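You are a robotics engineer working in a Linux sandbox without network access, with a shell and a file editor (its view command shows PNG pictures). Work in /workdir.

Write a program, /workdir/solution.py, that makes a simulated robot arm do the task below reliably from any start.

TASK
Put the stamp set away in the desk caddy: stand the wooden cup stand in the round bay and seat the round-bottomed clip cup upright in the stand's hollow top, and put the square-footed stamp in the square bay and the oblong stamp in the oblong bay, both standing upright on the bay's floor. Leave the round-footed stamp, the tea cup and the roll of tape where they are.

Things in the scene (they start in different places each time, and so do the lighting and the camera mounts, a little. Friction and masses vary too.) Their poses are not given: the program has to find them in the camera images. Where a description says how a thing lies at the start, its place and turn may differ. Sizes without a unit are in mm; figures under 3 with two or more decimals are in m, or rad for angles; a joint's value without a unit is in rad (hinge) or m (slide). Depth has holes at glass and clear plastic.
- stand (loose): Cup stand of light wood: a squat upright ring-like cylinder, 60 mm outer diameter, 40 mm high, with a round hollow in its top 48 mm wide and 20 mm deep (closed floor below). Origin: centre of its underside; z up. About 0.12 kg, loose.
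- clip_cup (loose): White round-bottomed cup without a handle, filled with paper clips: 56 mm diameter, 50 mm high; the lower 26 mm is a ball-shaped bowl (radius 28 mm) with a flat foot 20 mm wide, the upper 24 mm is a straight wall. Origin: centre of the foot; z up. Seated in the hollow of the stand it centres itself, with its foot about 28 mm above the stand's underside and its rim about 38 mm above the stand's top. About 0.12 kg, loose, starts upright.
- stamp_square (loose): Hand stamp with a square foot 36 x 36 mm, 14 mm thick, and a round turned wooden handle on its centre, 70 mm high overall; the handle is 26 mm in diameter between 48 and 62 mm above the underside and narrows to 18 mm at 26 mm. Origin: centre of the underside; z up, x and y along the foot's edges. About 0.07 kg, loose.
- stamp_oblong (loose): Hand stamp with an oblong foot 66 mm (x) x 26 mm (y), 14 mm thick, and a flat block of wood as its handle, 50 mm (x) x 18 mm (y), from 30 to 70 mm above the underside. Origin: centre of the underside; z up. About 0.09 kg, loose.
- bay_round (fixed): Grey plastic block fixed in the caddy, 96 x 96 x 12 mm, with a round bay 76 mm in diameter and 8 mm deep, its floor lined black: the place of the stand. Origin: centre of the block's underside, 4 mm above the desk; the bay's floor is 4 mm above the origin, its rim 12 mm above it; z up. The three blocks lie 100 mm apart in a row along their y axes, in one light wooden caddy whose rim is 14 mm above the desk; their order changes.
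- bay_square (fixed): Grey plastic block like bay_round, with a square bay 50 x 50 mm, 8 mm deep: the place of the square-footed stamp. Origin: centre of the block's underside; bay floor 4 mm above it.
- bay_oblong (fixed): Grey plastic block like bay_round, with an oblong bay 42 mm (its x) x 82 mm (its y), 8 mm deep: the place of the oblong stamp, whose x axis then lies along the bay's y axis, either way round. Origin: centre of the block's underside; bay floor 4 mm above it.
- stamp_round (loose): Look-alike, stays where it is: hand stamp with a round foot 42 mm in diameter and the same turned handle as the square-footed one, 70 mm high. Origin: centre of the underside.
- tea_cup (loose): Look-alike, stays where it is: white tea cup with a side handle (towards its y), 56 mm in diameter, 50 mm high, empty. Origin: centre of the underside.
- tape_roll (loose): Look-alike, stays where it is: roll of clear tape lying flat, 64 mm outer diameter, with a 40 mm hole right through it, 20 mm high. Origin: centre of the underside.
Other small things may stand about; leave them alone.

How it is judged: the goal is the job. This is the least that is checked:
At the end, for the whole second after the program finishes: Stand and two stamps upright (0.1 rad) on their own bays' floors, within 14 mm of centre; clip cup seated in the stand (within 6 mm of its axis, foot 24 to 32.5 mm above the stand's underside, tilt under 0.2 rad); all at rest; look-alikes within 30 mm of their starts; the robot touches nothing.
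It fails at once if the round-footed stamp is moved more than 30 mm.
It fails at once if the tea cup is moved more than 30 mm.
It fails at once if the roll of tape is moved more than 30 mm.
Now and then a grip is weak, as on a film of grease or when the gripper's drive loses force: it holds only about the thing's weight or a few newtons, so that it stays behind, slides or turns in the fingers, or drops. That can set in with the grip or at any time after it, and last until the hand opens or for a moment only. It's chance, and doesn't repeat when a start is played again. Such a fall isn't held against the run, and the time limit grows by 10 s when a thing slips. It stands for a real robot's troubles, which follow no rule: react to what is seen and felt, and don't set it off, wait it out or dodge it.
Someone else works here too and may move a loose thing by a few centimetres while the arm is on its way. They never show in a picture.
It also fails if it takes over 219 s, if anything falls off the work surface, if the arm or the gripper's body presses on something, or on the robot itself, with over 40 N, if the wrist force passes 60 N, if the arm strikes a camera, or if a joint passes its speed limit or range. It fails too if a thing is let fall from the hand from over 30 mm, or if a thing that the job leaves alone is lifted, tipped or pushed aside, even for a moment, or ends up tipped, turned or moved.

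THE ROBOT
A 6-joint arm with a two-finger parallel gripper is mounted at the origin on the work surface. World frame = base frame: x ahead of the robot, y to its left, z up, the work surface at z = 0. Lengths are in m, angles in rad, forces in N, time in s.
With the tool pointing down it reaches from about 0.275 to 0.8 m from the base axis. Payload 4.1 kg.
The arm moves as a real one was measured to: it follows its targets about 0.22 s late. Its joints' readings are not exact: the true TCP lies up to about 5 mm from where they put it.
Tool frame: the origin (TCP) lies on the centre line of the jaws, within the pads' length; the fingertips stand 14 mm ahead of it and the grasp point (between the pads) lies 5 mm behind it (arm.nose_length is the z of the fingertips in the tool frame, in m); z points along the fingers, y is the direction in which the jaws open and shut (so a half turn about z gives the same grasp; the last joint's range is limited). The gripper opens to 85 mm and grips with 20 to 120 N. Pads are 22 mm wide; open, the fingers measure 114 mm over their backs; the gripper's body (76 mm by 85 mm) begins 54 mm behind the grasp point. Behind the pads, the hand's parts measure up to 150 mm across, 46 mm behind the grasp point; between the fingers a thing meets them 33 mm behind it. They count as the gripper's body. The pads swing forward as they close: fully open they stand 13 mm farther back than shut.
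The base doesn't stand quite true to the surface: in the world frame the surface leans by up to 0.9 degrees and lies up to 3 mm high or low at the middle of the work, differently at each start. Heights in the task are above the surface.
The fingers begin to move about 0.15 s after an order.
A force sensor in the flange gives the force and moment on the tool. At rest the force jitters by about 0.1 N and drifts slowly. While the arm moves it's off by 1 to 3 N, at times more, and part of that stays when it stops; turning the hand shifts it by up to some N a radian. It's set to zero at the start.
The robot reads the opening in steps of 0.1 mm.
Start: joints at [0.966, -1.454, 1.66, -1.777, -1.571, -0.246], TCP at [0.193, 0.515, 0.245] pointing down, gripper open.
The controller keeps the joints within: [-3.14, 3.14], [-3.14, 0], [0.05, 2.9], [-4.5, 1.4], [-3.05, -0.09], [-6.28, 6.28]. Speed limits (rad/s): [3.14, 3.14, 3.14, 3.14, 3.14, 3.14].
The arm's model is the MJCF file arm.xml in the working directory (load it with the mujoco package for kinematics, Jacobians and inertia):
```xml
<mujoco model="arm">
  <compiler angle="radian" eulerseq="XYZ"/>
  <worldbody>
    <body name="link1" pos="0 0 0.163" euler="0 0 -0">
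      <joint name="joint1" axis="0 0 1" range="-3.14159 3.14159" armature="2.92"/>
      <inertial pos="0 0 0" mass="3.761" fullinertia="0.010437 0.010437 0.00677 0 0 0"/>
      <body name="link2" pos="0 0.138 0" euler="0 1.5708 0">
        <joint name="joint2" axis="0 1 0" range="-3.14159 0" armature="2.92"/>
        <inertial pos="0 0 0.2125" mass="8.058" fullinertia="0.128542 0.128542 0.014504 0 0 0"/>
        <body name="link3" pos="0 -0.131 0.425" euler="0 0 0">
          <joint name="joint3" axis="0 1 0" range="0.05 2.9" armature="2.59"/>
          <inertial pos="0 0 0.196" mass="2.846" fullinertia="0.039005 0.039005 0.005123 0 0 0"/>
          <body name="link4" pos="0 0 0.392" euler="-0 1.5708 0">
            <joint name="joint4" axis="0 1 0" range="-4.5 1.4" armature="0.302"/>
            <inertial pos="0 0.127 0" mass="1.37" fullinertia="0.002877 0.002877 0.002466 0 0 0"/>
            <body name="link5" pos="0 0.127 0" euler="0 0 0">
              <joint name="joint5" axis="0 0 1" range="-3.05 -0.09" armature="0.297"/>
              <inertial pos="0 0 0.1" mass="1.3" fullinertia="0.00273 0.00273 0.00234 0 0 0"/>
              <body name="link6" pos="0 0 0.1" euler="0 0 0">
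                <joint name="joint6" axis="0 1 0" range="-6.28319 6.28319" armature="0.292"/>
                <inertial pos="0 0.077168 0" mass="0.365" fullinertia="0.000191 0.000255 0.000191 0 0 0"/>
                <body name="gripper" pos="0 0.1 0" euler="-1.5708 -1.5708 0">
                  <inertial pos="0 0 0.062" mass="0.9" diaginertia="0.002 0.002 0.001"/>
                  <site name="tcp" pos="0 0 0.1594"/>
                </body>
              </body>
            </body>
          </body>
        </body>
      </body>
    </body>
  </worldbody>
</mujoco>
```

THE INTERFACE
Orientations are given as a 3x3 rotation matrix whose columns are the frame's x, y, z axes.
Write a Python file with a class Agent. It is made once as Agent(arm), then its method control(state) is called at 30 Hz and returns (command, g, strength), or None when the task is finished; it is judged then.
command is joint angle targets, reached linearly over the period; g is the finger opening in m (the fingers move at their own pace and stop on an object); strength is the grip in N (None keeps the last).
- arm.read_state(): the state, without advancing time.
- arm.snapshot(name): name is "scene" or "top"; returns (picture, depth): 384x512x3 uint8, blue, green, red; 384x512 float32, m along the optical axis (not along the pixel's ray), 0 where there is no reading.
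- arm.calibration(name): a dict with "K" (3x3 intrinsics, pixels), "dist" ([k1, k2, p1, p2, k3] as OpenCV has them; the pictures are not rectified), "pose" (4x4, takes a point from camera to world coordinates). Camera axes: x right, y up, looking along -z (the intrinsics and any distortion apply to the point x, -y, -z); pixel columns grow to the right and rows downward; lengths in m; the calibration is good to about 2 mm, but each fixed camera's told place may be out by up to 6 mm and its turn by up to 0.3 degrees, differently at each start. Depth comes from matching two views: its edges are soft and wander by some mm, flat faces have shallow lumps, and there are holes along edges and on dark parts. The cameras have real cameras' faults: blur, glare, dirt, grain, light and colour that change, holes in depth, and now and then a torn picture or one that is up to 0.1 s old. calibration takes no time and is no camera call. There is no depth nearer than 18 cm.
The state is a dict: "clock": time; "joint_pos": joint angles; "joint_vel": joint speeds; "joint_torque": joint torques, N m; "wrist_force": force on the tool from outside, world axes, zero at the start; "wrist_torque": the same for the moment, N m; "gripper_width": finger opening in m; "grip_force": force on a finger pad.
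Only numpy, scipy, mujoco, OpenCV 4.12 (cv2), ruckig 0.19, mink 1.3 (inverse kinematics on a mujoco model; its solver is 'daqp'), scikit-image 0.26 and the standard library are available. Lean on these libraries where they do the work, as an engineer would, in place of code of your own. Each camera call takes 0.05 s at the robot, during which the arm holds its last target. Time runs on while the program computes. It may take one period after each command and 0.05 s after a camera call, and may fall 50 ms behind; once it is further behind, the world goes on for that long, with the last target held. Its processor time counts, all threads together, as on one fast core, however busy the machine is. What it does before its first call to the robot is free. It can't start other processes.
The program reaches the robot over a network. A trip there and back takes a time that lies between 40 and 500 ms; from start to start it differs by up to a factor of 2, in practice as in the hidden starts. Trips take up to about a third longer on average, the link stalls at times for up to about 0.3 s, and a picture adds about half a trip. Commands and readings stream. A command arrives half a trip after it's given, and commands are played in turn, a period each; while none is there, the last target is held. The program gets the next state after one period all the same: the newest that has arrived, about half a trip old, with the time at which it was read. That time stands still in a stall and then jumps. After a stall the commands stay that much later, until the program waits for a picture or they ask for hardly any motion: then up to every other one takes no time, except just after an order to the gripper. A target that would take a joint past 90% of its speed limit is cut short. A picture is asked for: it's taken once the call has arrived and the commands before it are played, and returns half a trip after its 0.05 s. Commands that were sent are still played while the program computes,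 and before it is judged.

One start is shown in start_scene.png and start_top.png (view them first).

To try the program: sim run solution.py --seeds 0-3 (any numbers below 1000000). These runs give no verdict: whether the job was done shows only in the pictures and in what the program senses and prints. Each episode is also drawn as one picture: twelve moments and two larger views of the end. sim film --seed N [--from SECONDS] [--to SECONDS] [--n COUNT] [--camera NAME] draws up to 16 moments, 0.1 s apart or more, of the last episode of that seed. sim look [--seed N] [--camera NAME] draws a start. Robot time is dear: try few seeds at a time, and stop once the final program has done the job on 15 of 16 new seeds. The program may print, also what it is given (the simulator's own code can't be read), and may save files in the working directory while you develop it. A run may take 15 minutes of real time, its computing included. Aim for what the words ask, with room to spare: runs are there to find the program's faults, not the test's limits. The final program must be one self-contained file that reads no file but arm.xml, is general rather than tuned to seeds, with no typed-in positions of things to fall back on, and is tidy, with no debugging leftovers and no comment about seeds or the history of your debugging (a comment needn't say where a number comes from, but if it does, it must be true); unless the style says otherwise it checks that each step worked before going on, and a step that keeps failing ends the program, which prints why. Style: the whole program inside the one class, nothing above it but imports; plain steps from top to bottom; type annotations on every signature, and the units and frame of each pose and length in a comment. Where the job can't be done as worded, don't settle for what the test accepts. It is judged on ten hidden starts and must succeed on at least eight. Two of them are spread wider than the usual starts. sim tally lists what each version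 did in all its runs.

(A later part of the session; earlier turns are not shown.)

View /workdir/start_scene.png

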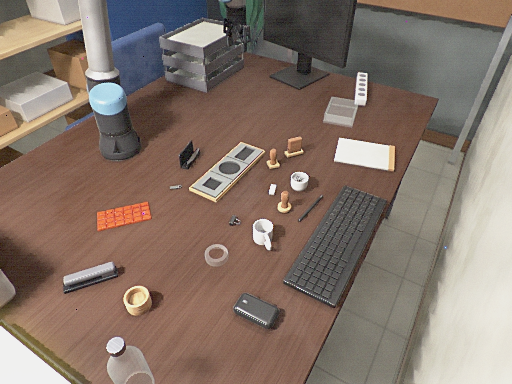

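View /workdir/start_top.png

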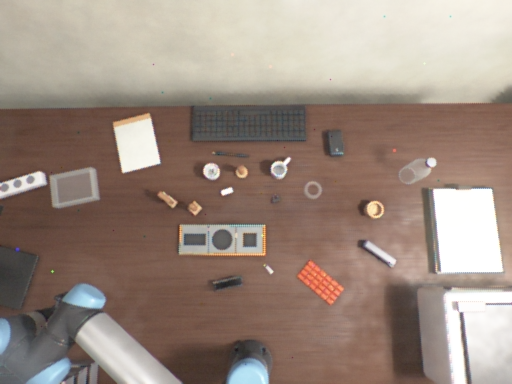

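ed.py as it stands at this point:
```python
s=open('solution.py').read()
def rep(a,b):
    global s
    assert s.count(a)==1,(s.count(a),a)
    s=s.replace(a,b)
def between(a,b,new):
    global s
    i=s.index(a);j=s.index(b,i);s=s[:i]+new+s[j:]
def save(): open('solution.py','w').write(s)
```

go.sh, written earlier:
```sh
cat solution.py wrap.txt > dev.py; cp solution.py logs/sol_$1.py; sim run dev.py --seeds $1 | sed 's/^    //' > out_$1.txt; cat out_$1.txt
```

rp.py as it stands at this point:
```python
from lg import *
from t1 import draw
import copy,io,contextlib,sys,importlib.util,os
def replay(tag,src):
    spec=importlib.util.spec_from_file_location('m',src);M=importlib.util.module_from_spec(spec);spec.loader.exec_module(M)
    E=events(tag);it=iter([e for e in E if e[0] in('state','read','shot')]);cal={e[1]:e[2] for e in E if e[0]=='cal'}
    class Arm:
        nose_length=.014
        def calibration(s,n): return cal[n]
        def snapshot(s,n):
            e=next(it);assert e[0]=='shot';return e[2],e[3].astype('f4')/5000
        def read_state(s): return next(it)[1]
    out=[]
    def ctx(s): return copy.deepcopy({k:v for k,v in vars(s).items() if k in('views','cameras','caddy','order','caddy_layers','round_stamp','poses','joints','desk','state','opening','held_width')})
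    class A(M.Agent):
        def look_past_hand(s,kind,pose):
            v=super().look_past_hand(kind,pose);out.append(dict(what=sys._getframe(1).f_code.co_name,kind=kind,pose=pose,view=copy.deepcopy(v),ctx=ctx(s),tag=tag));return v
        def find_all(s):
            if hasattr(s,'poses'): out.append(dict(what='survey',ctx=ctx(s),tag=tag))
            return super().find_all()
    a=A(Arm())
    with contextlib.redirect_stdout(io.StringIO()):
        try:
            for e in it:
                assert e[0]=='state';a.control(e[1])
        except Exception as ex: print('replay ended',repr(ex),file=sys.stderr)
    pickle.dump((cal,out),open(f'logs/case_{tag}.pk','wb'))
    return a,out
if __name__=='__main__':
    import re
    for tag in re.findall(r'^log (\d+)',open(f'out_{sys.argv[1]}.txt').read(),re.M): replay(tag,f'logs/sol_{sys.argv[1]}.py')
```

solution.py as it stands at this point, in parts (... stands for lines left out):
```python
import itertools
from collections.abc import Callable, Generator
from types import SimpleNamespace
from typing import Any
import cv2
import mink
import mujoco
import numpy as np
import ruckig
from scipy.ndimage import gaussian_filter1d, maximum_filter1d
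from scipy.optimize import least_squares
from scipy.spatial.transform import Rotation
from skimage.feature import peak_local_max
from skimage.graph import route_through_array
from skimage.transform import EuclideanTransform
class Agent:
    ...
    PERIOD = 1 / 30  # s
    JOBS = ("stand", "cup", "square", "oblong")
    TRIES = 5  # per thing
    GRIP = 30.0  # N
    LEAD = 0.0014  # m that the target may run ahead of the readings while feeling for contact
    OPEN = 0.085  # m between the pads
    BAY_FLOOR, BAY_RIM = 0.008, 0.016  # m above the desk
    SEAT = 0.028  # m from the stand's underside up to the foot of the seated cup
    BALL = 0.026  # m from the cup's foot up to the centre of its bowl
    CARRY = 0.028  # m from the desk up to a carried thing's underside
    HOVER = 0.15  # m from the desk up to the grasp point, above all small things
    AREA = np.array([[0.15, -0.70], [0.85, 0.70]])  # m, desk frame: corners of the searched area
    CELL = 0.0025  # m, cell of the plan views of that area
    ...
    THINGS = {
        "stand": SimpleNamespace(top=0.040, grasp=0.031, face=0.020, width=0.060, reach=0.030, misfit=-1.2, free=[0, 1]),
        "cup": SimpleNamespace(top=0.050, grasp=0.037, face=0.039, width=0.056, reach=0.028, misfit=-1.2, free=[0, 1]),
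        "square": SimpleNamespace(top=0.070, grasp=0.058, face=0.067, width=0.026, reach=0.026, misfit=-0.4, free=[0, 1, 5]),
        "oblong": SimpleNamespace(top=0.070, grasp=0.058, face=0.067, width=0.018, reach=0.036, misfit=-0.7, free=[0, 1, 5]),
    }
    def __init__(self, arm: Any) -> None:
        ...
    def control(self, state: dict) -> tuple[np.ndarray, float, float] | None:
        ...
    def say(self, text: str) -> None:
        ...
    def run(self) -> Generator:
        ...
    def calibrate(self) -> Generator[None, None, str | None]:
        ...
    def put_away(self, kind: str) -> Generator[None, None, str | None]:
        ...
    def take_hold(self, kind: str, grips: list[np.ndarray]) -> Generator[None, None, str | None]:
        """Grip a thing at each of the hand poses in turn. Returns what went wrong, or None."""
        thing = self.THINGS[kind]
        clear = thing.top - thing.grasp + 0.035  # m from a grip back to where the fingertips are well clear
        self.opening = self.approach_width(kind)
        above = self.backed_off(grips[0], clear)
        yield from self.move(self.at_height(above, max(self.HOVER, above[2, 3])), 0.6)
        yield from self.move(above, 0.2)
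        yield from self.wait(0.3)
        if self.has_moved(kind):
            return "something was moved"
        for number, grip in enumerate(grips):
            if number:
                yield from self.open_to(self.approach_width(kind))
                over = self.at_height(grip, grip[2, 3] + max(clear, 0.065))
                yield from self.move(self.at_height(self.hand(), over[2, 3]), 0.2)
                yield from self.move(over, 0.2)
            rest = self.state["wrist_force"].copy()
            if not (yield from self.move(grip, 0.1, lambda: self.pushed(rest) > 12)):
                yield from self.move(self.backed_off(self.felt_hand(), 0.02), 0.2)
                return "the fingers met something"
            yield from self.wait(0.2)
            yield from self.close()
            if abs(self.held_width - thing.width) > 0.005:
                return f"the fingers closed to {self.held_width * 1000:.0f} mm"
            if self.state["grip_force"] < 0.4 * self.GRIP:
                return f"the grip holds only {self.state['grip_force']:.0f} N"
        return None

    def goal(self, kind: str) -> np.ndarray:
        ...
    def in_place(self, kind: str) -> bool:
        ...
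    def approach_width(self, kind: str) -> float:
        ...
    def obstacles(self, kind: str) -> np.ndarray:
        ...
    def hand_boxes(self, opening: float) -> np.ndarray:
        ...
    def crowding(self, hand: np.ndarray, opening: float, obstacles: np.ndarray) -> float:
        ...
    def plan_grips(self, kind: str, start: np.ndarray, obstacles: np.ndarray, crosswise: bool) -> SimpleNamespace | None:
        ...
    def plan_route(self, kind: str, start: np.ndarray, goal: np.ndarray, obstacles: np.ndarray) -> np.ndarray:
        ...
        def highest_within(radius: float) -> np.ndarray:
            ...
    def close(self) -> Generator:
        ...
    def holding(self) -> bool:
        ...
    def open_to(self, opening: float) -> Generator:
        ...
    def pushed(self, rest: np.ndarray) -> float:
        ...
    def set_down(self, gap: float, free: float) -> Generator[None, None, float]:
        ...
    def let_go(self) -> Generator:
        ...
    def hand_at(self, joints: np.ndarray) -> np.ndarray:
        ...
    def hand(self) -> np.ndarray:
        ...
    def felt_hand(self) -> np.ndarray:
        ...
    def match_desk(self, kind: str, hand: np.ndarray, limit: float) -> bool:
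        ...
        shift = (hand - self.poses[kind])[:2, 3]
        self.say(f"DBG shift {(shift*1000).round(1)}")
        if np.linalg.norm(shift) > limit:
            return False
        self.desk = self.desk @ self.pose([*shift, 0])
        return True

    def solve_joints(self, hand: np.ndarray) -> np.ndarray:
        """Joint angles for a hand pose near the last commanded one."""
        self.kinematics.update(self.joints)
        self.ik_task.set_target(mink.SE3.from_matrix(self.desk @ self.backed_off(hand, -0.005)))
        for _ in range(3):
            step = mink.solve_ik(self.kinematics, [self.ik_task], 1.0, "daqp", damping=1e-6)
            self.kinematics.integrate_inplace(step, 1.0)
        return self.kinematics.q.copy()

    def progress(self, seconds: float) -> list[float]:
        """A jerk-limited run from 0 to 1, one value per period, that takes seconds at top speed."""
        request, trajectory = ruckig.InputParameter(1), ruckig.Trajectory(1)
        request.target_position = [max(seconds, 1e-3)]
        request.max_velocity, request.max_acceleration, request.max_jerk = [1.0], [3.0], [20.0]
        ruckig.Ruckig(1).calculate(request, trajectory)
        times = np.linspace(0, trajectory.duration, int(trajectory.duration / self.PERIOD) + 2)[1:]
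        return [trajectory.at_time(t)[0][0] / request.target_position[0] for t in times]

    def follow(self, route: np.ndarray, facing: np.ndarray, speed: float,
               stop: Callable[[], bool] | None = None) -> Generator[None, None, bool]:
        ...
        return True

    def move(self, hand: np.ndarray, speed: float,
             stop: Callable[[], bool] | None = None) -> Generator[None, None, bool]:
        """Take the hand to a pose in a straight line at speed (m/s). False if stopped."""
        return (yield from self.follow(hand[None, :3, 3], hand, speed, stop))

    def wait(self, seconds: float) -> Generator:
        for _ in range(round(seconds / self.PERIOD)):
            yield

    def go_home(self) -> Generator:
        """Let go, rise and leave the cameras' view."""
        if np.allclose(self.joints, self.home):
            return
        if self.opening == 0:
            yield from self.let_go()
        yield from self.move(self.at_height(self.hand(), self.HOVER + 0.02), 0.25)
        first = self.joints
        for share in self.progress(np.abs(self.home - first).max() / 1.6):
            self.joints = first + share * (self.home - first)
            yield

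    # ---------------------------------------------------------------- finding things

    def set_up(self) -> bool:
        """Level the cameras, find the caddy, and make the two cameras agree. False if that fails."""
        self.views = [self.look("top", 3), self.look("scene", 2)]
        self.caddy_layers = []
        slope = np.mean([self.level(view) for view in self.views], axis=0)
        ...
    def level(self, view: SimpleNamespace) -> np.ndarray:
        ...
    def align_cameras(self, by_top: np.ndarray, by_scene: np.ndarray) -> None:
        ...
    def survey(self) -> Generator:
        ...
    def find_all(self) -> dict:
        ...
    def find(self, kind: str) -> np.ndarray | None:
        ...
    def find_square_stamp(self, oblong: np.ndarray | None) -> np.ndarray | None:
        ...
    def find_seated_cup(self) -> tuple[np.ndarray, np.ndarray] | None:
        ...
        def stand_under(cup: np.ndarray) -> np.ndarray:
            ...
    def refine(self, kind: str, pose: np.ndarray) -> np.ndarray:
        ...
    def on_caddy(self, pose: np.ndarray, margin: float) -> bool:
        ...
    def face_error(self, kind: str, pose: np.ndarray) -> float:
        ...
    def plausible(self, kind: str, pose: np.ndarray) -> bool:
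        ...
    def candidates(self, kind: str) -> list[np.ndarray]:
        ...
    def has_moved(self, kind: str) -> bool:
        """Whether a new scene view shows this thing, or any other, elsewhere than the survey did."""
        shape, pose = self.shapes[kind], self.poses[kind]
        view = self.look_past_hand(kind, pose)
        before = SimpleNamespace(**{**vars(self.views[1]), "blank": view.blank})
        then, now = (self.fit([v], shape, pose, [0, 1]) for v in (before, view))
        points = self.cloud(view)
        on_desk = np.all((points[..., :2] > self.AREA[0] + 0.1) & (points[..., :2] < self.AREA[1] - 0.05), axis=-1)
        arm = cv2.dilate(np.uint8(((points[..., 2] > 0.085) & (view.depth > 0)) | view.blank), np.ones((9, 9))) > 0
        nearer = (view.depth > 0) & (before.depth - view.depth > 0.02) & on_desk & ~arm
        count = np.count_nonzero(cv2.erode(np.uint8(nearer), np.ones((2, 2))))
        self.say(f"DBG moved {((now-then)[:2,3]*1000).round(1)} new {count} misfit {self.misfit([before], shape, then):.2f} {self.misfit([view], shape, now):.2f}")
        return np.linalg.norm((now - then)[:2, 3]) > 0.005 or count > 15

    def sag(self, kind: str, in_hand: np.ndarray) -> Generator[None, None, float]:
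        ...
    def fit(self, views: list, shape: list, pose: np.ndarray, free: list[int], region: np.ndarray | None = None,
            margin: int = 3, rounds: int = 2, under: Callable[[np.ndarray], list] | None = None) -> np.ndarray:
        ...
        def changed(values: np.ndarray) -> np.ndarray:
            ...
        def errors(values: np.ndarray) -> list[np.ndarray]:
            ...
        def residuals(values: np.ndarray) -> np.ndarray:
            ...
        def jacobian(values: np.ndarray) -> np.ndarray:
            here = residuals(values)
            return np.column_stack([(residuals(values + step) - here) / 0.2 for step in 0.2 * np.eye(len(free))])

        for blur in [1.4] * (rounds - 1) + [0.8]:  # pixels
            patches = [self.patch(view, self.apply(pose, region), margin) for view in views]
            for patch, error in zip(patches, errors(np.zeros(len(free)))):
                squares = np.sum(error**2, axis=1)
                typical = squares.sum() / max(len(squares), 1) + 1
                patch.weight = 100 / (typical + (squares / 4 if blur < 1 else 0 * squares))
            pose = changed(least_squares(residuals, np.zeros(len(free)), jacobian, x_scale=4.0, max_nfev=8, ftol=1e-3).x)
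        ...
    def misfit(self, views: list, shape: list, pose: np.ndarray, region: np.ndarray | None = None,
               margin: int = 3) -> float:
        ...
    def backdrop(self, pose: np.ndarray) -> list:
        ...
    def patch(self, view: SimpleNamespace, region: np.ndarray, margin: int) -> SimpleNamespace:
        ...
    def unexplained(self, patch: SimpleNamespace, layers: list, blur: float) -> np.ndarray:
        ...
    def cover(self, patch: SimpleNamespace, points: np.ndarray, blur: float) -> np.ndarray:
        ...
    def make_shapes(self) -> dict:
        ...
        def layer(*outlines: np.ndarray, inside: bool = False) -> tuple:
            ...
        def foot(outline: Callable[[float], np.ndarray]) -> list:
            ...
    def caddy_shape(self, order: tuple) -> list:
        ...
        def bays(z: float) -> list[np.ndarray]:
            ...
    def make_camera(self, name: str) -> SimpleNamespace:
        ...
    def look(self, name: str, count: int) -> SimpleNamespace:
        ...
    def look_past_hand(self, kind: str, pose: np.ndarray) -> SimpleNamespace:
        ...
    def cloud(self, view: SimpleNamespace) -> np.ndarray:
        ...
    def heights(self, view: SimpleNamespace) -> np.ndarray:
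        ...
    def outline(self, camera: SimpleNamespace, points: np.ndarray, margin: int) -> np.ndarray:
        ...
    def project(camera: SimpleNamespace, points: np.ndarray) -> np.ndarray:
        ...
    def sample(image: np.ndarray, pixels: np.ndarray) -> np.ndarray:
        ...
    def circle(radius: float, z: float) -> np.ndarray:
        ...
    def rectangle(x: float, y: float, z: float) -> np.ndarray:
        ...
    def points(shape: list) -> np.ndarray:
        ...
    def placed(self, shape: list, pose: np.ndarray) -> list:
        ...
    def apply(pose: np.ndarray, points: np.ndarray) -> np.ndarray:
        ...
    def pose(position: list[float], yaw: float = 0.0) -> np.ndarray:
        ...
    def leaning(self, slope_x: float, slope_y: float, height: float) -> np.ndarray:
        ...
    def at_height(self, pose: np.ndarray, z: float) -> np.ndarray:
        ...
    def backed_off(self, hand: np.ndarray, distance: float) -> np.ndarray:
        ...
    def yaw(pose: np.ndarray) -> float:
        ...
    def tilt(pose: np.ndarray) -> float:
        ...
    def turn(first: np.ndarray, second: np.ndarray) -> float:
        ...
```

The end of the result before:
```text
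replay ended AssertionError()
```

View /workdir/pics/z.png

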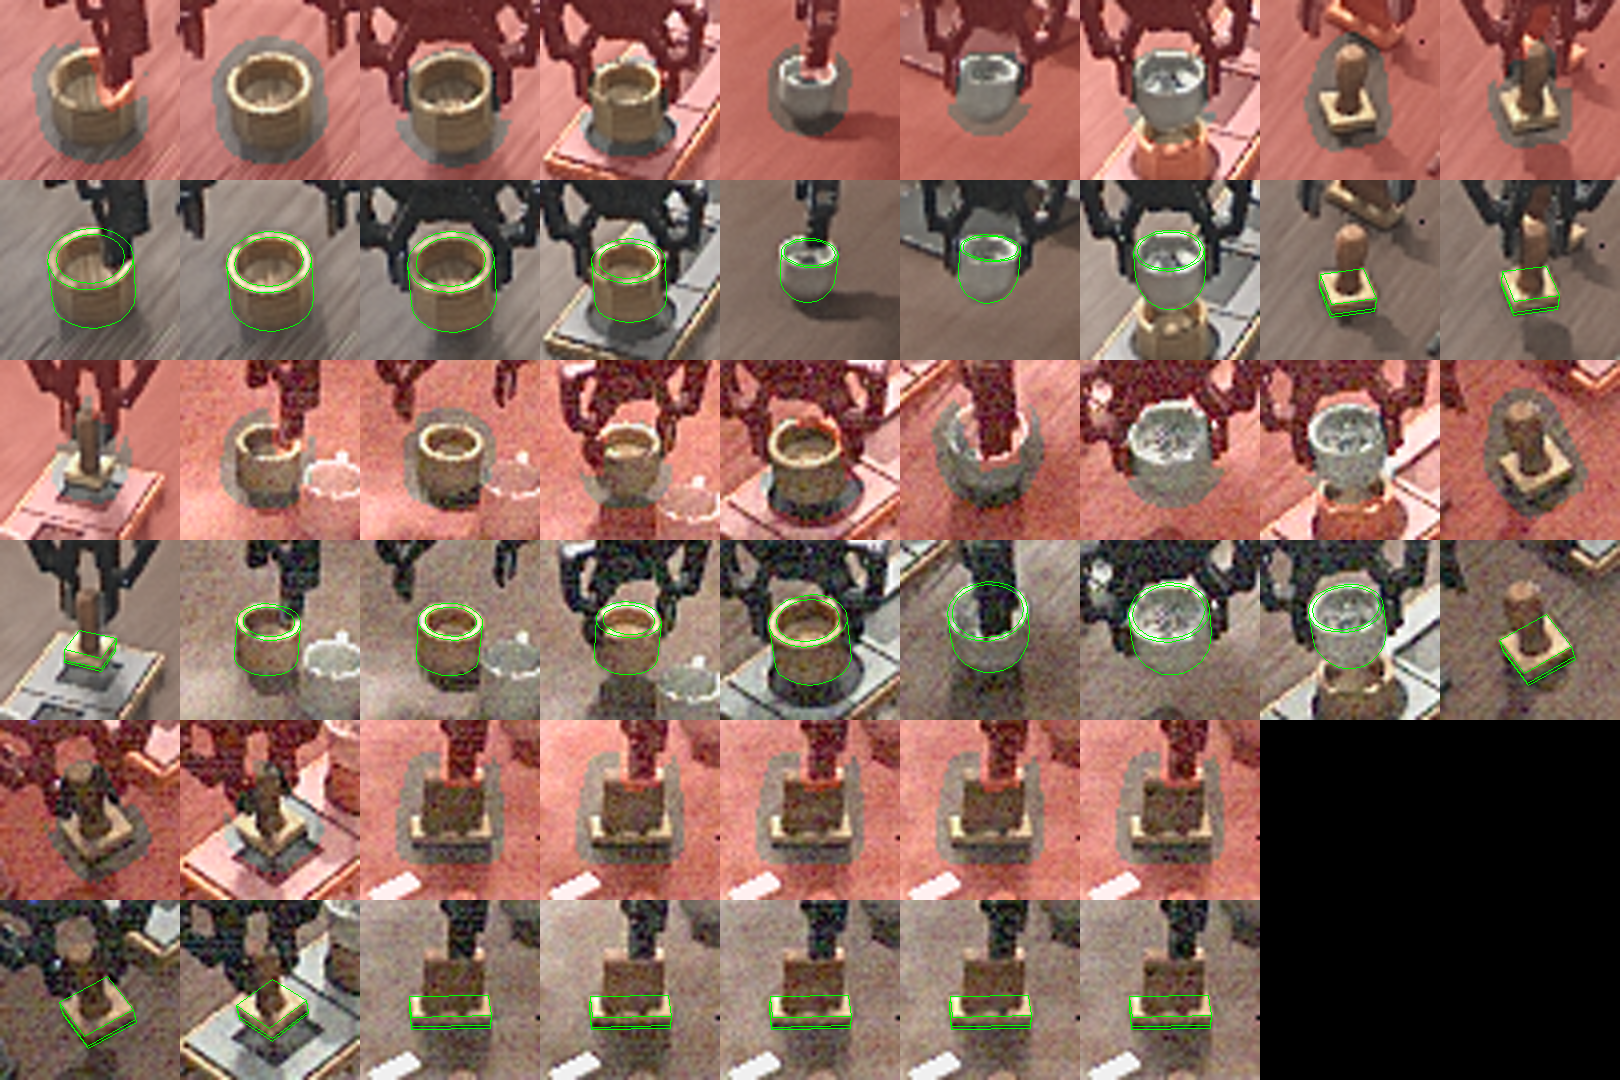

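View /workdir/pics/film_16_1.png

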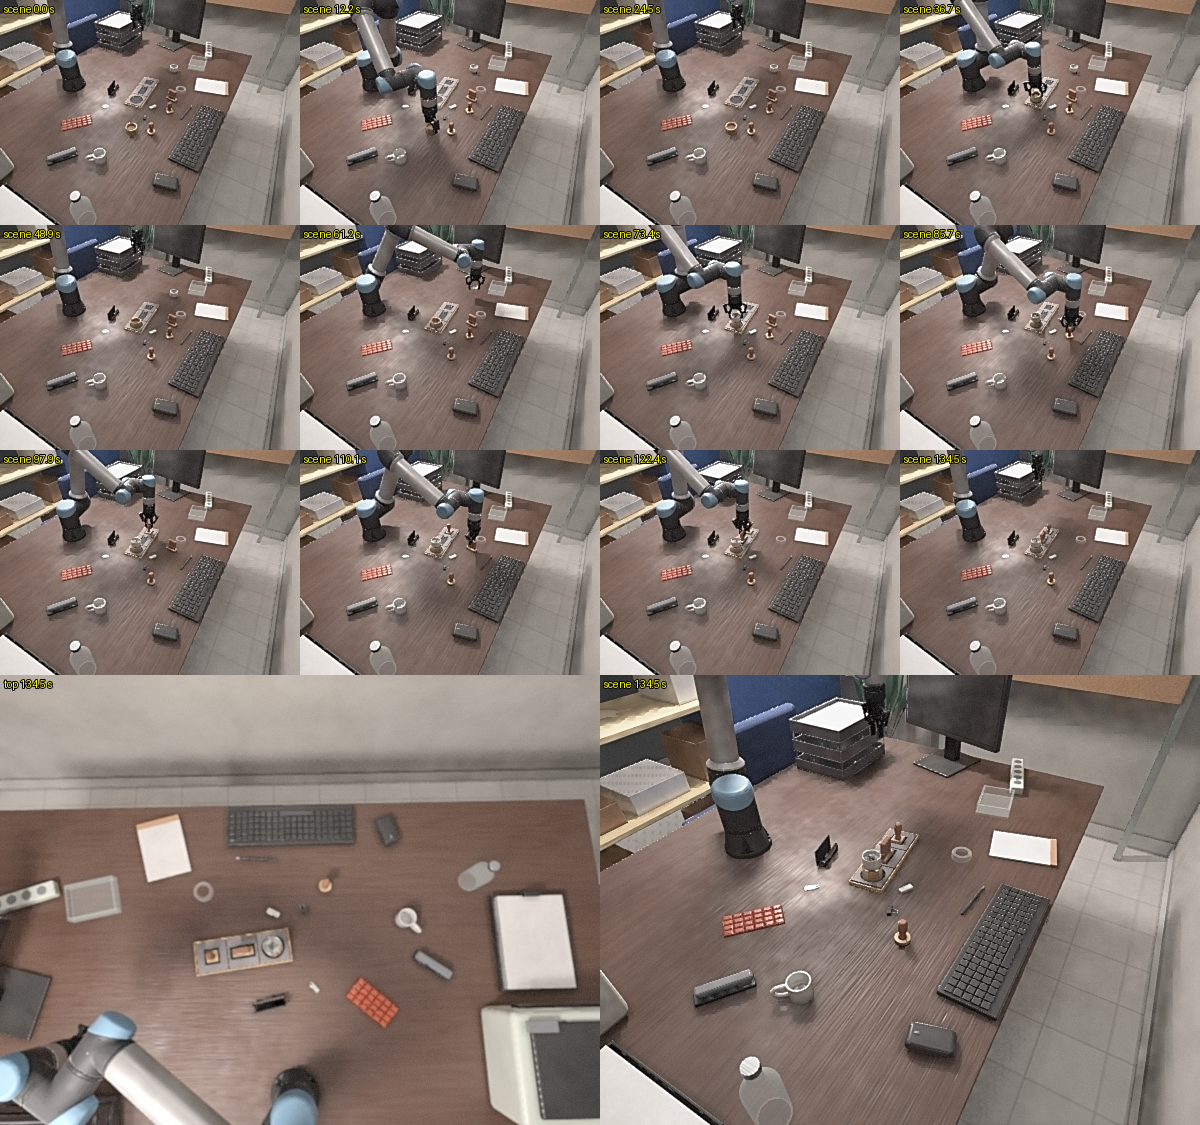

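```bash
cd /workdir; python - <<'E'
from ed import *
rep("clear = thing.top - thing.grasp + 0.035","clear = thing.top - thing.grasp + 0.05")
rep("yield from self.move(self.at_height(above, max(self.HOVER, above[2, 3])), 0.6)","yield from self.swing(self.solve_joints(self.at_height(above, max(self.HOVER, above[2, 3])), 20))")
rep("max(clear, 0.065)","0.07")
between("    def solve_joints","    def progress",'''    def solve_joints(self, hand: np.ndarray, steps: int = 1) -> np.ndarray:
        """Joint angles for a hand pose, reached in steps from the last commanded one."""
        first, last = (mink.SE3.from_matrix(self.desk @ self.backed_off(pose, -0.005)) for pose in (self.hand(), hand))
        self.kinematics.update(self.joints)
        for share in np.linspace(0, 1, steps + 1)[1:]:
            self.ik_task.set_target(mink.SE3.from_rotation_and_translation(
                first.rotation().interpolate(last.rotation(), share),
                first.translation() + share * (last.translation() - first.translation())))
            for _ in range(3):
                change = mink.solve_ik(self.kinematics, [self.ik_task], 1.0, "daqp", damping=1e-6)
                self.kinematics.integrate_inplace(change, 1.0)
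        return self.kinematics.q.copy()

''')
between("        first = self.joints\n","    # ---------------------------------------------------------------- finding",'''        yield from self.swing(self.home)

''')
rep("    def wait(self",'''    def swing(self, joints: np.ndarray) -> Generator:
        """Take the arm to joint angles, all joints together."""
        first = self.joints
        for share in self.progress(np.abs(joints - first).max() / 1.6):
            self.joints = first + share * (joints - first)
            yield

    def wait(self''')
rep("> 0.005 or count > 15","> 0.01 or count > 15")
rep("""            pose = changed(least_squares(""","""            if sum(len(patch.pixels) for patch in patches) > 20:
                pose = changed(least_squares(""")
save()
E
sed -i "s/(r\[1\]\*5000).astype('u2')/r[1]/" wrap.txt; sed -i "s#e\[3\].astype('f4')/5000#e[3]#" rp.py; sh go.sh 2-7 | grep -v -e roundness -e align -e 'DBG grip' -e refine | cut -c1-170
```

```text
seed 2: ran (130.26 s, 8.68 s of it while the program computed)
  peaks (forces smoothed over 0.04 s; joint_speed as a share of its limit): {'wrist_N': 14.1, 'joint_speed': 0.5}; upsets: ['stand was moved 19 mm at 5.4 s']
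  printed:
log 20419939
  2.2 s  DBG plan stand at [0.586 0.148 0.   ] cost 0.1 grips 2
  6.8 s  DBG moved [16.9 -9.4] new 38 misfit -1.53 -1.19
 10.2 s  calibration: something was moved
 10.2 s  DBG plan stand at [0.603 0.138 0.   ] cost 0.7 grips 2
 13.7 s  DBG moved [ 0.3 -1.2] new 0 misfit -1.20 -1.09
 20.6 s  calibration: the grip holds only 6 N
 20.6 s  DBG plan stand at [0.603 0.139 0.   ] cost 0.6 grips 2
 24.1 s  DBG moved [0.  0.1] new 2 misfit -1.22 -1.09
 36.6 s  DBG shift [ 0.3 -1.6]
 36.6 s  calibration: done
 36.6 s  DBG plan stand at [0.603 0.141 0.   ] cost 0.1 grips 1
 40.6 s  DBG moved [ 0.4 -1.1] new 2 misfit -1.37 -1.31
 44.9 s  DBG sag 0.0 [-0.62, -0.84, -0.53, -0.36, -0.35, -0.29, -0.22, -0.17, -0.15] w 57.9 gf 29
 48.2 s  DBG sag -0.9 [-0.87, -0.93, -0.76, -0.58, -0.52, -0.46, -0.38, -0.26, -0.04, 0.1] w 57.9 gf 30
 52.8 s  DBG touch [-1.7  0.2  4.8]
 53.9 s  DBG early 2.0
 53.9 s  stand: set down
 58.3 s  DBG stand err [ 0.3 -1.9  0. ] tilt 0.000 yaw -172.7
 58.3 s  DBG shift [ 0.1 -1.9]
 58.3 s  DBG stand err [ 0.3 -1.9  0. ] tilt 0.000 yaw -172.7
 58.3 s  DBG plan cup at [ 0.667 -0.174  0.   ] cost 0.1 grips 2
 62.2 s  DBG moved [-0.3  2.3] new 0 misfit -1.86 -1.65
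 71.9 s  DBG sag -0.6 [-0.73, -0.87, -0.64, -0.45, -0.31, -0.24, -0.18, -0.13, -0.12] w 54.7 gf 33
 75.2 s  DBG sag 2.4 [-0.3, -0.47, -0.53, -0.28, -0.21, -0.2, -0.19, -0.15, -0.1, -0.08] w 54.7 gf 33
 78.8 s  DBG touch [-0.1  0.8  4.1]
 79.9 s  DBG early 1.8
 79.9 s  cup: set down
 84.3 s  DBG stand err [-0.2 -1.  -0. ] tilt 0.000 yaw -172.7
 84.3 s  DBG cup err [-0.2  0.1  0. ] tilt 0.007 yaw 172.7
 84.3 s  DBG plan square at [0.585 0.028 0.   ] cost 0.5 grips 1
 88.4 s  DBG moved [-0. -0.] new 3 misfit -1.52 -1.49
 92.4 s  DBG sag -1.0 [-0.83, -0.92, -0.74, -0.53, -0.43, -0.32, -0.21, -0.17, -0.15] w 24.6 gf 30
 94.8 s  DBG sag 2.2 [-0.63, -0.84, -0.81, -0.55, -0.41, -0.37, -0.31, -0.27, -0.26, -0.27] w 24.6 gf 30
 99.9 s  DBG touch [-2.   0.2  4.8]
100.9 s  DBG early 1.1
100.9 s  square: set down
105.0 s  DBG stand err [-0.2 -0.9 -0. ] tilt 0.000 yaw -172.7
105.0 s  DBG cup err [-0.2  0.1  0. ] tilt 0.010 yaw 172.8
105.0 s  DBG square err [ 0.2 -1.2  0. ] tilt 0.000 yaw -91.3
105.0 s  DBG plan oblong at [ 0.605 -0.269  0.   ] cost 1.5 grips 1
108.9 s  DBG moved [-0.  0.] new 0 misfit -1.64 -1.59
113.0 s  DBG sag -0.1 [-0.68, -0.88, -0.85, -0.77, -0.65, -0.61, -0.46, -0.35, -0.31] w 17.7 gf 18
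115.6 s  DBG sag 0.9 [-1.02, -1.21, -1.04, -0.84, -0.72, -0.61, -0.54, -0.37, -0.2, -0.19] w 17.7 gf 18
122.5 s  DBG touch [-0.5  0.6  4.1]
123.6 s  DBG early -1.0
123.6 s  oblong: set down
127.6 s  DBG stand err [-0.3 -0.9 -0. ] tilt 0.000 yaw -172.7
127.6 s  DBG cup err [-0.2  0.1  0. ] tilt 0.010 yaw 172.7
127.6 s  DBG square err [ 0.2 -1.2  0. ] tilt 0.000 yaw -91.3
127.6 s  DBG oblong err [-1.5 -0.9  0. ] tilt 0.000 yaw -179.2
127.6 s  Done: all four things are seen in their places.
seed 3: ran (135.42 s, 8.01 s of it while the program computed)
  peaks (forces smoothed over 0.04 s; joint_speed as a share of its limit): {'wrist_N': 18.64, 'joint_speed': 0.5}; upsets: ['stand was moved 25 mm at 6.3 s']
  printed:
log 20419951
  3.2 s  DBG plan stand at [0.569 0.268 0.   ] cost 0.2 grips 2
  8.0 s  DBG moved [-13.7  20.3] new 0 misfit -1.45 -1.13
 11.9 s  calibration: something was moved
 11.9 s  DBG plan stand at [0.556 0.29  0.   ] cost 0.2 grips 2
 15.4 s  DBG moved [ 0.2 -0.4] new 2 misfit -1.36 -1.23
 28.9 s  DBG shift [2.3 2. ]
 28.9 s  calibration: done
 28.9 s  DBG plan stand at [0.554 0.288 0.   ] cost 0.1 grips 1
 32.7 s  DBG moved [-0.1 -0.8] new 0 misfit -1.40 -1.23
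 37.2 s  DBG sag 1.4 [-0.58, -0.81, -0.61, -0.46, -0.37, -0.3, -0.29, -0.23, -0.19] w 58.6 gf 32
 40.4 s  DBG sag -0.1 [-0.74, -0.86, -0.63, -0.36, -0.19, -0.2, -0.26, -0.23, 0.06, 0.22] w 58.6 gf 32
 46.6 s  DBG touch [-1.2 -0.9  4.7]
 47.8 s  DBG early 0.8
 47.8 s  stand: set down
 52.5 s  DBG stand err [0.4 1.1 0. ] tilt 0.000 yaw -1.2
 52.5 s  DBG shift [-0.4 -1.1]
 52.5 s  DBG stand err [0.4 1.1 0. ] tilt 0.000 yaw -1.2
 52.5 s  DBG plan cup at [ 0.685 -0.095  0.   ] cost 0.5 grips 2
 56.5 s  DBG moved [-0.3  0.5] new 5 misfit -1.31 -1.27
 66.8 s  DBG sag -1.0 [-0.85, -0.9, -0.73, -0.63, -0.53, -0.39, -0.32, -0.29, -0.25] w 54.7 gf 32
 70.4 s  DBG sag 1.5 [-0.35, -0.43, -0.42, -0.31, -0.26, -0.24, -0.22, -0.19, -0.15, -0.09] w 54.7 gf 32
 74.7 s  DBG touch [-1.2 -1.3  4.1]
 76.0 s  DBG early 2.1
 76.0 s  cup: set down
 80.6 s  DBG stand err [0.4 0.2 0. ] tilt 0.000 yaw -1.2
 80.6 s  DBG cup err [ 0.3 -0.6  0. ] tilt 0.025 yaw 1.2
 80.6 s  DBG plan square at [ 0.586 -0.296  0.   ] cost 0.3 grips 1
 85.1 s  DBG moved [-0.1 -0.1] new 0 misfit -1.54 -1.49
 89.6 s  DBG sag 1.4 [-0.94, -1.18, -1.15, -1.01, -0.73, -0.49, -0.42, -0.37, -0.29] w 24.6 gf 30
 93.3 s  DBG sag 3.1 [-0.64, -0.76, -0.82, -0.73, -0.63, -0.5, -0.46, -0.41, -0.35, -0.32] w 24.6 gf 30
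 99.2 s  DBG touch [-1.2  0.5  4.4]
100.4 s  DBG early 2.0
100.4 s  square: set down
105.6 s  DBG stand err [0.2 0.2 0. ] tilt 0.000 yaw -1.2
105.6 s  DBG cup err [ 0.2 -0.4  0. ] tilt 0.017 yaw 1.2
105.6 s  DBG square err [-0.5 -1.6  0. ] tilt 0.000 yaw 1.9
105.6 s  DBG plan oblong at [0.581 0.383 0.   ] cost 0.5 grips 1
109.7 s  DBG moved [-0.1  0.1] new 6 misfit -1.25 -1.13
114.2 s  DBG sag -0.1 [-0.69, -0.7, -0.56, -0.36, -0.29, -0.22, -0.13, -0.1, -0.1] w 17.4 gf 34
119.4 s  DBG sag 1.3 [-0.84, -0.9, -0.87, -0.75, -0.72, -0.69, -0.71, -0.72, -0.63, -0.48] w 17.4 gf 34
126.7 s  DBG touch [-0.6 -0.6  4.1]
127.9 s  DBG early -0.1
127.9 s  oblong: set down
132.5 s  DBG stand err [0.2 0.2 0. ] tilt 0.000 yaw -1.2
132.5 s  DBG cup err [ 0.2 -0.5  0. ] tilt 0.021 yaw 1.2
132.5 s  DBG square err [-0.5 -1.5  0. ] tilt 0.000 yaw 1.9
132.5 s  DBG oblong err [ 1.2 -1.4 -0. ] tilt 0.000 yaw 2.5
132.5 s  Done: all four things are seen in their places.
seed 4: ran (139.94 s, 7.78 s of it while the program computed)
  peaks (forces smoothed over 0.04 s; joint_speed as a share of its limit): {'wrist_N': 19.06, 'joint_speed': 0.51}
  printed:
log 20419857
  3.1 s  DBG plan stand at [0.613 0.326 0.   ] cost 0.2 grips 2
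  7.7 s  DBG moved [ 0.2 -0.8] new 4 misfit -1.84 -1.41
 21.1 s  DBG shift [3.9 0.8]
 21.1 s  calibration: done
 21.1 s  DBG plan stand at [0.609 0.325 0.   ] cost 0.1 grips 1
 24.8 s  DBG moved [ 2.5 -5.2] new 0 misfit -1.56 -1.17
 27.5 s  stand: the grip holds only 4 N
 32.5 s  DBG plan stand at [0.609 0.325 0.   ] cost 0.1 grips 1
 36.3 s  DBG moved [ 2.7 -5.1] new 4 misfit -1.51 -1.15
 40.6 s  DBG sag 0.0 [-0.7, -0.88, -0.69, -0.53, -0.49, -0.42, -0.36, -0.34, -0.39] w 59.8 gf 33
 46.4 s  DBG sag -2.9 [-0.78, -0.76, -0.72, -0.69, -0.6, -0.49, -0.29, -0.18, 0.02, 0.18] w 59.8 gf 33
 51.9 s  DBG touch [0.1 0.2 5.1]
 53.2 s  DBG early 1.6
 53.2 s  stand: set down
 58.0 s  DBG stand err [-0.1 -1.9  0. ] tilt 0.000 yaw -172.7
 58.0 s  DBG shift [-0.3 -1.9]
 58.0 s  DBG stand err [-0.1 -1.9  0. ] tilt 0.000 yaw -172.7
 58.0 s  DBG plan cup at [0.532 0.224 0.   ] cost 0.1 grips 2
 61.6 s  DBG moved [-0.3  0.4] new 0 misfit -1.61 -1.41
 71.8 s  DBG sag 0.1 [-0.82, -1.01, -0.88, -0.65, -0.5, -0.34, -0.3, -0.32, -0.34] w 55.0 gf 32
 76.2 s  DBG sag 5.7 [-0.36, -0.37, -0.38, -0.36, -0.28, -0.25, -0.21, -0.19, -0.17, -0.12] w 54.7 gf 40
 83.3 s  DBG touch [-1.6  0.7  4.3]
 84.5 s  DBG early 3.4
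 84.5 s  cup: set down
 89.3 s  DBG stand err [-0.2 -2.5 -0. ] tilt 0.000 yaw -172.7
 89.3 s  DBG cup err [0.7 1.1 0. ] tilt 0.051 yaw 172.6
 89.3 s  DBG plan square at [0.627 0.154 0.   ] cost 0.2 grips 1
 93.2 s  DBG moved [0.1 0.4] new 0 misfit -1.74 -1.61
 97.6 s  DBG sag 0.0 [-0.94, -1.2, -0.95, -0.74, -0.62, -0.49, -0.33, -0.22, -0.2] w 24.9 gf 29
100.5 s  DBG sag 1.6 [-0.7, -0.85, -0.8, -0.58, -0.42, -0.38, -0.3, -0.24, -0.21, -0.21] w 24.9 gf 29
106.8 s  DBG touch [-1.3  0.4  4.2]
108.0 s  DBG early 0.7
108.0 s  square: set down
112.9 s  DBG stand err [-0.2 -2.4 -0. ] tilt 0.000 yaw -172.7
112.9 s  DBG cup err [0.7 1.1 0. ] tilt 0.050 yaw 172.6
112.9 s  DBG square err [ 1.  -0.5  0. ] tilt 0.000 yaw -177.9
112.9 s  DBG plan oblong at [ 0.548 -0.206  0.   ] cost 1.3 grips 1
117.9 s  DBG moved [ 0.1 -0.1] new 1 misfit -1.19 -1.20
122.2 s  DBG sag -0.1 [-0.67, -0.7, -0.65, -0.64, -0.64, -0.59, -0.52, -0.44, -0.38] w 17.6 gf 32
125.6 s  DBG sag -0.6 [-0.72, -0.79, -0.77, -0.69, -0.61, -0.54, -0.48, -0.48, -0.52, -0.52] w 17.6 gf 32
131.7 s  DBG touch [-2.  -0.7  5. ]
132.8 s  DBG early 0.8
132.8 s  oblong: set down
137.1 s  DBG stand err [-0.1 -2.5 -0. ] tilt 0.000 yaw -172.7
137.1 s  DBG cup err [0.7 1.1 0. ] tilt 0.051 yaw 172.6
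137.1 s  DBG square err [ 0.9 -0.4  0. ] tilt 0.000 yaw -178.1
137.1 s  DBG oblong err [ 2.8  1.1 -0. ] tilt 0.000 yaw -177.3
137.1 s  Done: all four things are seen in their places.
seed 5: ran (226.25 s, 13.31 s of it while the program computed)
  peaks (forces smoothed over 0.04 s; joint_speed as a share of its limit): {'wrist_N': 26.67, 'joint_speed': 0.5}
  printed:
log 20420004
  3.8 s  DBG plan stand at [0.593 0.35  0.   ] cost 0.1 grips 2
  8.5 s  DBG moved [-0.1 -0.2] new 0 misfit -1.06 -0.85
 22.8 s  DBG shift [2.5 3.2]
 22.8 s  calibration: done
 22.8 s  DBG plan stand at [0.59  0.347 0.   ] cost 0.3 grips 1
 26.6 s  DBG moved [-0.6  1.2] new 1 misfit -0.87 -0.74
 31.2 s  DBG sag -1.4 [-0.4, -0.44, -0.4, -0.39, -0.28, -0.21, -0.18, -0.16, -0.19] w 58.0 gf 33
 36.5 s  DBG sag -3.1 [-0.67, -0.66, -0.66, -0.49, -0.43, -0.41, -0.34, -0.3, -0.22, -0.01] w 58.0 gf 33
 43.4 s  DBG touch [-1.  -0.2  4.8]
 44.7 s  DBG early 1.1
 44.7 s  stand: set down
 49.7 s  DBG stand err [ 0.9 -3.6  0. ] tilt 0.000 yaw -176.3
 49.7 s  DBG shift [ 0.6 -3.7]
 49.7 s  DBG stand err [ 0.9 -3.6  0. ] tilt 0.000 yaw -176.3
 49.7 s  DBG plan cup at [ 0.619 -0.139  0.   ] cost 0.1 grips 2
 53.9 s  DBG moved [ 2.4 -0.4] new 0 misfit -1.55 -1.29
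 64.6 s  DBG sag -0.1 [-0.51, -0.74, -0.62, -0.51, -0.37, -0.25, -0.18, -0.16, -0.16] w 55.0 gf 32
 68.1 s  DBG sag 1.8 [-0.33, -0.56, -0.57, -0.4, -0.27, -0.19, -0.16, -0.17, -0.13, -0.12] w 55.0 gf 32
 73.3 s  DBG touch [-1.3  0.8  4.8]
 74.6 s  DBG early 1.1
 74.6 s  cup: set down
 79.9 s  DBG stand err [-0.2 -2.5 -0. ] tilt 0.000 yaw -176.3
 79.9 s  DBG cup err [ 0.2 -0.2  0. ] tilt 0.010 yaw 176.3
 79.9 s  DBG plan square at [0.645 0.15  0.   ] cost 0.3 grips 1
 84.2 s  DBG moved [-0.  -0.3] new 5 misfit -1.57 -1.47
 88.9 s  DBG sag -0.3 [-0.74, -0.88, -0.84, -0.65, -0.53, -0.42, -0.27, -0.21, -0.2] w 24.6 gf 29
 93.6 s  DBG sag 1.6 [-0.57, -0.78, -0.77, -0.56, -0.44, -0.39, -0.31, -0.25, -0.24, -0.24] w 24.6 gf 29
101.1 s  DBG touch [-1.8  0.1  4. ]
102.3 s  DBG early 0.6
102.3 s  square: set down
107.5 s  DBG stand err [-0.4 -2.5 -0. ] tilt 0.000 yaw -176.3
107.5 s  DBG cup err [ 0. -0.  0.] tilt 0.002 yaw 176.3
107.5 s  DBG square err [ 0.9 -0.3  0.5] tilt 0.120 yaw 178.9
107.5 s  DBG plan oblong at [ 0.526 -0.386  0.   ] cost 1.8 grips 1
111.9 s  DBG moved [ 0.1 -0.3] new 9 misfit -1.09 -1.03
116.5 s  DBG sag 1.5 [-0.62, -0.79, -0.78, -0.57, -0.32, -0.25, -0.25, -0.22, -0.16] w 17.6 gf 30
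122.0 s  DBG sag 0.2 [-0.97, -1.13, -0.99, -0.79, -0.72, -0.67, -0.63, -0.61, -0.61, -0.64] w 17.6 gf 29
128.5 s  DBG touch [-2.1  0.2  4.3]
129.8 s  DBG early 1.5
129.8 s  oblong: set down
134.6 s  DBG stand err [-0.2 -5.7 -0. ] tilt 0.000 yaw -176.3
134.6 s  DBG cup err [1.  1.2 0. ] tilt 0.059 yaw 176.2
134.6 s  DBG square err [ 0.8 -0.4  0.7] tilt 0.123 yaw 179.0
134.6 s  DBG oblong err [ 0.4 -1.1  0. ] tilt 0.000 yaw -177.2
134.6 s  DBG plan square at [ 0.446 -0.129  0.009] cost 0.1 grips 1
139.8 s  DBG moved [ 0.  -0.1] new 3 misfit -1.17 -1.20
144.5 s  DBG sag -0.8 [-0.48, -0.56, -0.46, -0.37, -0.3, -0.25, -0.21, -0.17, -0.17, -0.18] w 24.7 gf 29
146.3 s  DBG sag -1.8 [-0.52, -0.53, -0.44, -0.38, -0.29, -0.23, -0.2, -0.15, -0.16, -0.14] w 24.7 gf 29
152.4 s  DBG touch [ 0.1 -1.   4. ]
153.8 s  DBG early 2.5
153.8 s  square: set down
159.3 s  DBG stand err [-0.1 -5.9 -0. ] tilt 0.000 yaw -176.3
159.3 s  DBG cup err [0.9 1.4 0.1] tilt 0.063 yaw 176.2
159.3 s  DBG square err [ 0.3  0.1 -0. ] tilt 0.145 yaw 179.5
159.3 s  DBG oblong err [ 0.5 -1.   0. ] tilt 0.000 yaw -177.2
159.3 s  DBG plan square at [ 0.446 -0.129  0.008] cost 0.1 grips 1
164.5 s  DBG moved [ 0. -0.] new 2 misfit -1.18 -1.17
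169.2 s  DBG sag -1.2 [-0.5, -0.57, -0.47, -0.4, -0.31, -0.25, -0.22, -0.2, -0.2, -0.22] w 24.7 gf 29
171.0 s  DBG sag -3.2 [-0.57, -0.56, -0.44, -0.37, -0.3, -0.23, -0.18, -0.15, -0.14, -0.16] w 24.7 gf 29
177.3 s  DBG touch [-0.5 -0.4  4. ]
178.6 s  DBG early 2.3
178.6 s  square: set down
184.2 s  DBG stand err [ 0.2 -6.1 -0. ] tilt 0.000 yaw -176.3
184.2 s  DBG cup err [0.8 1.5 0.1] tilt 0.065 yaw 176.2
184.2 s  DBG square err [-0.4  0.5 -0.5] tilt 0.137 yaw 179.3
184.2 s  DBG oblong err [ 0.4 -1.   0. ] tilt 0.000 yaw -177.1
184.2 s  DBG plan square at [ 0.447 -0.13   0.007] cost 0.1 grips 1
189.5 s  DBG moved [-0.1  0.3] new 0 misfit -1.18 -1.22
192.4 s  square: the grip holds only 2 N
198.9 s  DBG stand err [ 0.2 -6.2 -0. ] tilt 0.000 yaw -176.3
198.9 s  DBG cup err [0.8 1.5 0.1] tilt 0.065 yaw 176.2
198.9 s  DBG square err [ 1.4 -0.7  0.8] tilt 0.168 yaw -170.7
198.9 s  DBG oblong err [ 0.5 -0.9  0. ] tilt 0.000 yaw -177.3
198.9 s  DBG plan square at [ 0.445 -0.129  0.009] cost 0.1 grips 1
204.2 s  DBG moved [0.2 0.1] new 4 misfit -1.14 -1.17
208.8 s  DBG sag -1.0 [-0.52, -0.58, -0.48, -0.41, -0.36, -0.32, -0.25, -0.17, -0.14, -0.22] w 24.7 gf 29
210.8 s  DBG sag -0.5 [-0.48, -0.51, -0.44, -0.38, -0.3, -0.23, -0.19, -0.16, -0.19, -0.18] w 24.7 gf 29
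216.6 s  DBG touch [0.1 0.2 4.1]
217.9 s  DBG early 3.0
217.9 s  square: set down
223.4 s  DBG stand err [ 0.2 -6.1 -0. ] tilt 0.000 yaw -176.3
223.4 s  DBG cup err [0.8 1.5 0.1] tilt 0.064 yaw 176.2
223.4 s  DBG square err [ 0.2  1.4 -0.2] tilt 0.151 yaw -178.2
223.4 s  DBG oblong err [ 0.6 -1.   0. ] tilt 0.000 yaw -177.4
223.4 s  Giving up on square after 5 tries.
seed 6: ran (133.54 s, 6.98 s of it while the program computed)
  peaks (forces smoothed over 0.04 s; joint_speed as a share of its limit): {'wrist_N': 15.97, 'joint_speed': 0.5}
  printed:
log 20618404
  3.6 s  DBG plan stand at [0.573 0.054 0.   ] cost 0.1 grips 2
  8.6 s  DBG moved [0.2 0.2] new 0 misfit -1.61 -1.10
 23.1 s  DBG shift [-0.3  2.7]
 23.1 s  calibration: done
 23.1 s  DBG plan stand at [0.573 0.051 0.   ] cost 0.0 grips 1
 27.4 s  DBG moved [ 0.8 -0.5] new 5 misfit -1.50 -1.32
 31.9 s  DBG sag -0.8 [-0.47, -0.52, -0.42, -0.37, -0.38, -0.43, -0.47, -0.4, -0.35] w 59.7 gf 33
 35.0 s  DBG sag 2.4 [-0.44, -0.46, -0.47, -0.41, -0.4, -0.33, -0.25, -0.22, -0.2, -0.15] w 59.7 gf 33
 41.2 s  DBG touch [-0.8  0.   4.6]
 42.5 s  DBG early 1.4
 42.5 s  stand: set down
 47.9 s  DBG stand err [-1.9 -0.7 -0. ] tilt 0.000 yaw -177.7
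 47.9 s  DBG shift [-1.9 -0.7]
 47.9 s  DBG stand err [-1.9 -0.7 -0. ] tilt 0.000 yaw -177.7
 47.9 s  DBG plan cup at [ 0.679 -0.225  0.   ] cost 0.8 grips 2
 52.1 s  DBG moved [-0.3 -2.7] new 0 misfit -1.24 -0.82
 62.8 s  DBG sag -0.7 [-1.05, -1.13, -1.01, -0.88, -0.64, -0.44, -0.28, -0.18, -0.15, -0.15] w 55.0 gf 32
 66.5 s  DBG sag 5.8 [-0.26, -0.24, -0.32, -0.3, -0.22, -0.21, -0.2, -0.19, -0.17, -0.16] w 55.0 gf 32
 75.2 s  DBG touch [-0.2 -1.4  4.5]
 76.5 s  DBG early 2.2
 76.5 s  cup: set down
 81.2 s  DBG stand err [-2.8 -0.3 -0. ] tilt 0.000 yaw -177.7
 81.2 s  DBG cup err [1.  0.1 0. ] tilt 0.040 yaw 177.6
 81.2 s  DBG plan square at [ 0.602  0.243 -0.   ] cost 0.1 grips 1
 85.0 s  DBG moved [0.1 0.7] new 0 misfit -1.22 -1.19
 89.7 s  DBG sag 0.7 [-0.49, -0.58, -0.52, -0.41, -0.31, -0.22, -0.16, -0.1, -0.07] w 24.7 gf 30
 93.3 s  DBG sag -5.3 [-0.67, -0.61, -0.58, -0.54, -0.46, -0.39, -0.36, -0.34, -0.28, -0.27] w 24.7 gf 30
 99.8 s  DBG touch [-0.4  0.2  4.7]
101.2 s  DBG early 1.4
101.2 s  square: set down
106.3 s  DBG stand err [-3.  -0.3 -0. ] tilt 0.000 yaw -177.7
106.3 s  DBG cup err [1.2 0.1 0. ] tilt 0.046 yaw 177.6
106.3 s  DBG square err [-0.3 -0.6 -0. ] tilt 0.000 yaw 179.0
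106.3 s  DBG plan oblong at [ 0.643 -0.152  0.   ] cost 1.6 grips 1
110.4 s  DBG moved [-0.3 -0.1] new 0 misfit -1.14 -1.29
114.9 s  DBG sag -1.7 [-0.93, -0.98, -0.82, -0.72, -0.59, -0.36, -0.23, -0.18, -0.15] w 17.6 gf 34
118.0 s  DBG sag 0.4 [-0.8, -0.92, -0.75, -0.58, -0.53, -0.52, -0.48, -0.45, -0.45, -0.44] w 17.6 gf 34
124.5 s  DBG touch [-1.3 -0.4  4.2]
125.8 s  DBG early 1.3
125.8 s  oblong: set down
130.7 s  DBG stand err [-2.9 -0.3 -0. ] tilt 0.000 yaw -177.7
130.7 s  DBG cup err [ 1.2 -0.1  0. ] tilt 0.048 yaw 177.6
130.7 s  DBG square err [-0.3 -0.5  0. ] tilt 0.000 yaw 179.3
130.7 s  DBG oblong err [-1.5  0.8 -0. ] tilt 0.000 yaw -179.5
130.7 s  Done: all four things are seen in their places.
seed 7: ran (116.1 s, 7.08 s of it while the program computed)
  peaks (forces smoothed over 0.04 s; joint_speed as a share of its limit): {'wrist_N': 14.36, 'joint_speed': 0.5}
  printed:
log 20625104
  2.2 s  DBG plan stand at [0.612 0.22  0.   ] cost 0.5 grips 2
  6.8 s  DBG moved [-0.   0.3] new 0 misfit -1.77 -1.78
 19.0 s  DBG shift [1.1 0.6]
 19.0 s  calibration: done
 19.0 s  DBG plan stand at [0.611 0.219 0.   ] cost 0.1 grips 1
 22.7 s  DBG moved [-0.4  0.9] new 0 misfit -1.87 -1.50
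 26.7 s  DBG sag -0.3 [-0.74, -1.06, -0.75, -0.43, -0.33, -0.32, -0.33, -0.31, -0.3] w 59.8 gf 33
 29.1 s  DBG sag 0.4 [-0.69, -1.05, -0.84, -0.46, -0.31, -0.3, -0.29, -0.28, -0.14, 0.01] w 59.8 gf 33
 34.0 s  DBG touch [-1.5 -0.5  5.3]
 35.1 s  DBG early 1.4
 35.1 s  stand: set down
 38.9 s  DBG stand err [ 0.  -1.2  0. ] tilt 0.000 yaw -175.2
 38.9 s  DBG shift [-0.1 -1.2]
 38.9 s  DBG stand err [ 0.  -1.2  0. ] tilt 0.000 yaw -175.2
 38.9 s  DBG plan cup at [ 0.649 -0.11   0.   ] cost 0.1 grips 2
 42.7 s  DBG moved [-0.1 -0.3] new 0 misfit -2.34 -2.20
 52.4 s  DBG sag -2.4 [-1.3, -1.25, -0.9, -0.62, -0.56, -0.53, -0.53, -0.58, -0.68] w 55.2 gf 32
 58.2 s  DBG sag -0.3 [-0.75, -0.91, -0.83, -0.61, -0.45, -0.38, -0.35, -0.36, -0.43, -0.44] w 55.2 gf 32
 62.1 s  DBG touch [ 1.  -0.6  4.1]
 63.2 s  DBG early 1.3
 63.2 s  cup: set down
 67.2 s  DBG stand err [ 1.2 -1.5  0. ] tilt 0.000 yaw -175.2
 67.2 s  DBG cup err [-0.9  0.2  0. ] tilt 0.036 yaw 175.1
 67.2 s  DBG plan square at [ 0.539 -0.329  0.   ] cost 0.1 grips 1
 71.7 s  DBG moved [-0.  0.] new 0 misfit -1.85 -1.87
 75.8 s  DBG sag 0.1 [-1.36, -1.68, -1.48, -1.25, -0.92, -0.69, -0.6, -0.48, -0.36] w 24.7 gf 29
 79.8 s  DBG sag 3.3 [-0.85, -0.9, -1.03, -0.85, -0.7, -0.59, -0.53, -0.42, -0.32, -0.3] w 24.7 gf 29
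 85.0 s  DBG touch [-1.9 -0.7  4.8]
 86.0 s  DBG early 0.9
 86.0 s  square: set down
 90.5 s  DBG stand err [ 1.2 -1.5  0. ] tilt 0.000 yaw -175.2
 90.5 s  DBG cup err [-0.9  0.2  0. ] tilt 0.036 yaw 175.1
 90.5 s  DBG square err [-0.8  1.9  0. ] tilt 0.000 yaw -178.1
 90.5 s  DBG plan oblong at [0.459 0.346 0.   ] cost 0.5 grips 1
 93.9 s  DBG moved [-0.4 -0.1] new 1 misfit -1.52 -1.41
 97.9 s  DBG sag 1.6 [-1.11, -1.29, -1.27, -1.07, -0.86, -0.75, -0.71, -0.59, -0.47] w 17.8 gf 29
103.4 s  DBG sag -0.8 [-0.9, -0.94, -0.79, -0.8, -0.7, -0.67, -0.67, -0.53, -0.36, -0.3] w 17.8 gf 29
108.5 s  DBG touch [-1.5 -0.7  5.4]
109.5 s  DBG early 0.8
109.5 s  oblong: set down
113.4 s  DBG stand err [ 1.2 -1.5  0. ] tilt 0.000 yaw -175.2
113.4 s  DBG cup err [-0.9  0.3  0. ] tilt 0.037 yaw 175.1
113.4 s  DBG square err [-0.8  1.9  0. ] tilt 0.000 yaw -178.0
113.4 s  DBG oblong err [-2.6 -0.1  0. ] tilt 0.000 yaw -178.5
113.4 s  Done: all four things are seen in their places.
seed 2 drawn, picture: /workdir/pics/film_22_2.png
seed 3 drawn, picture: /workdir/pics/film_22_3.png
seed 4 drawn, picture: /workdir/pics/film_22_4.png
seed 5 drawn, picture: /workdir/pics/film_22_5.png
seed 6 drawn, picture: /workdir/pics/film_22_6.png
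seed 7 drawn, picture: /workdir/pics/film_22_7.png
6 run
```

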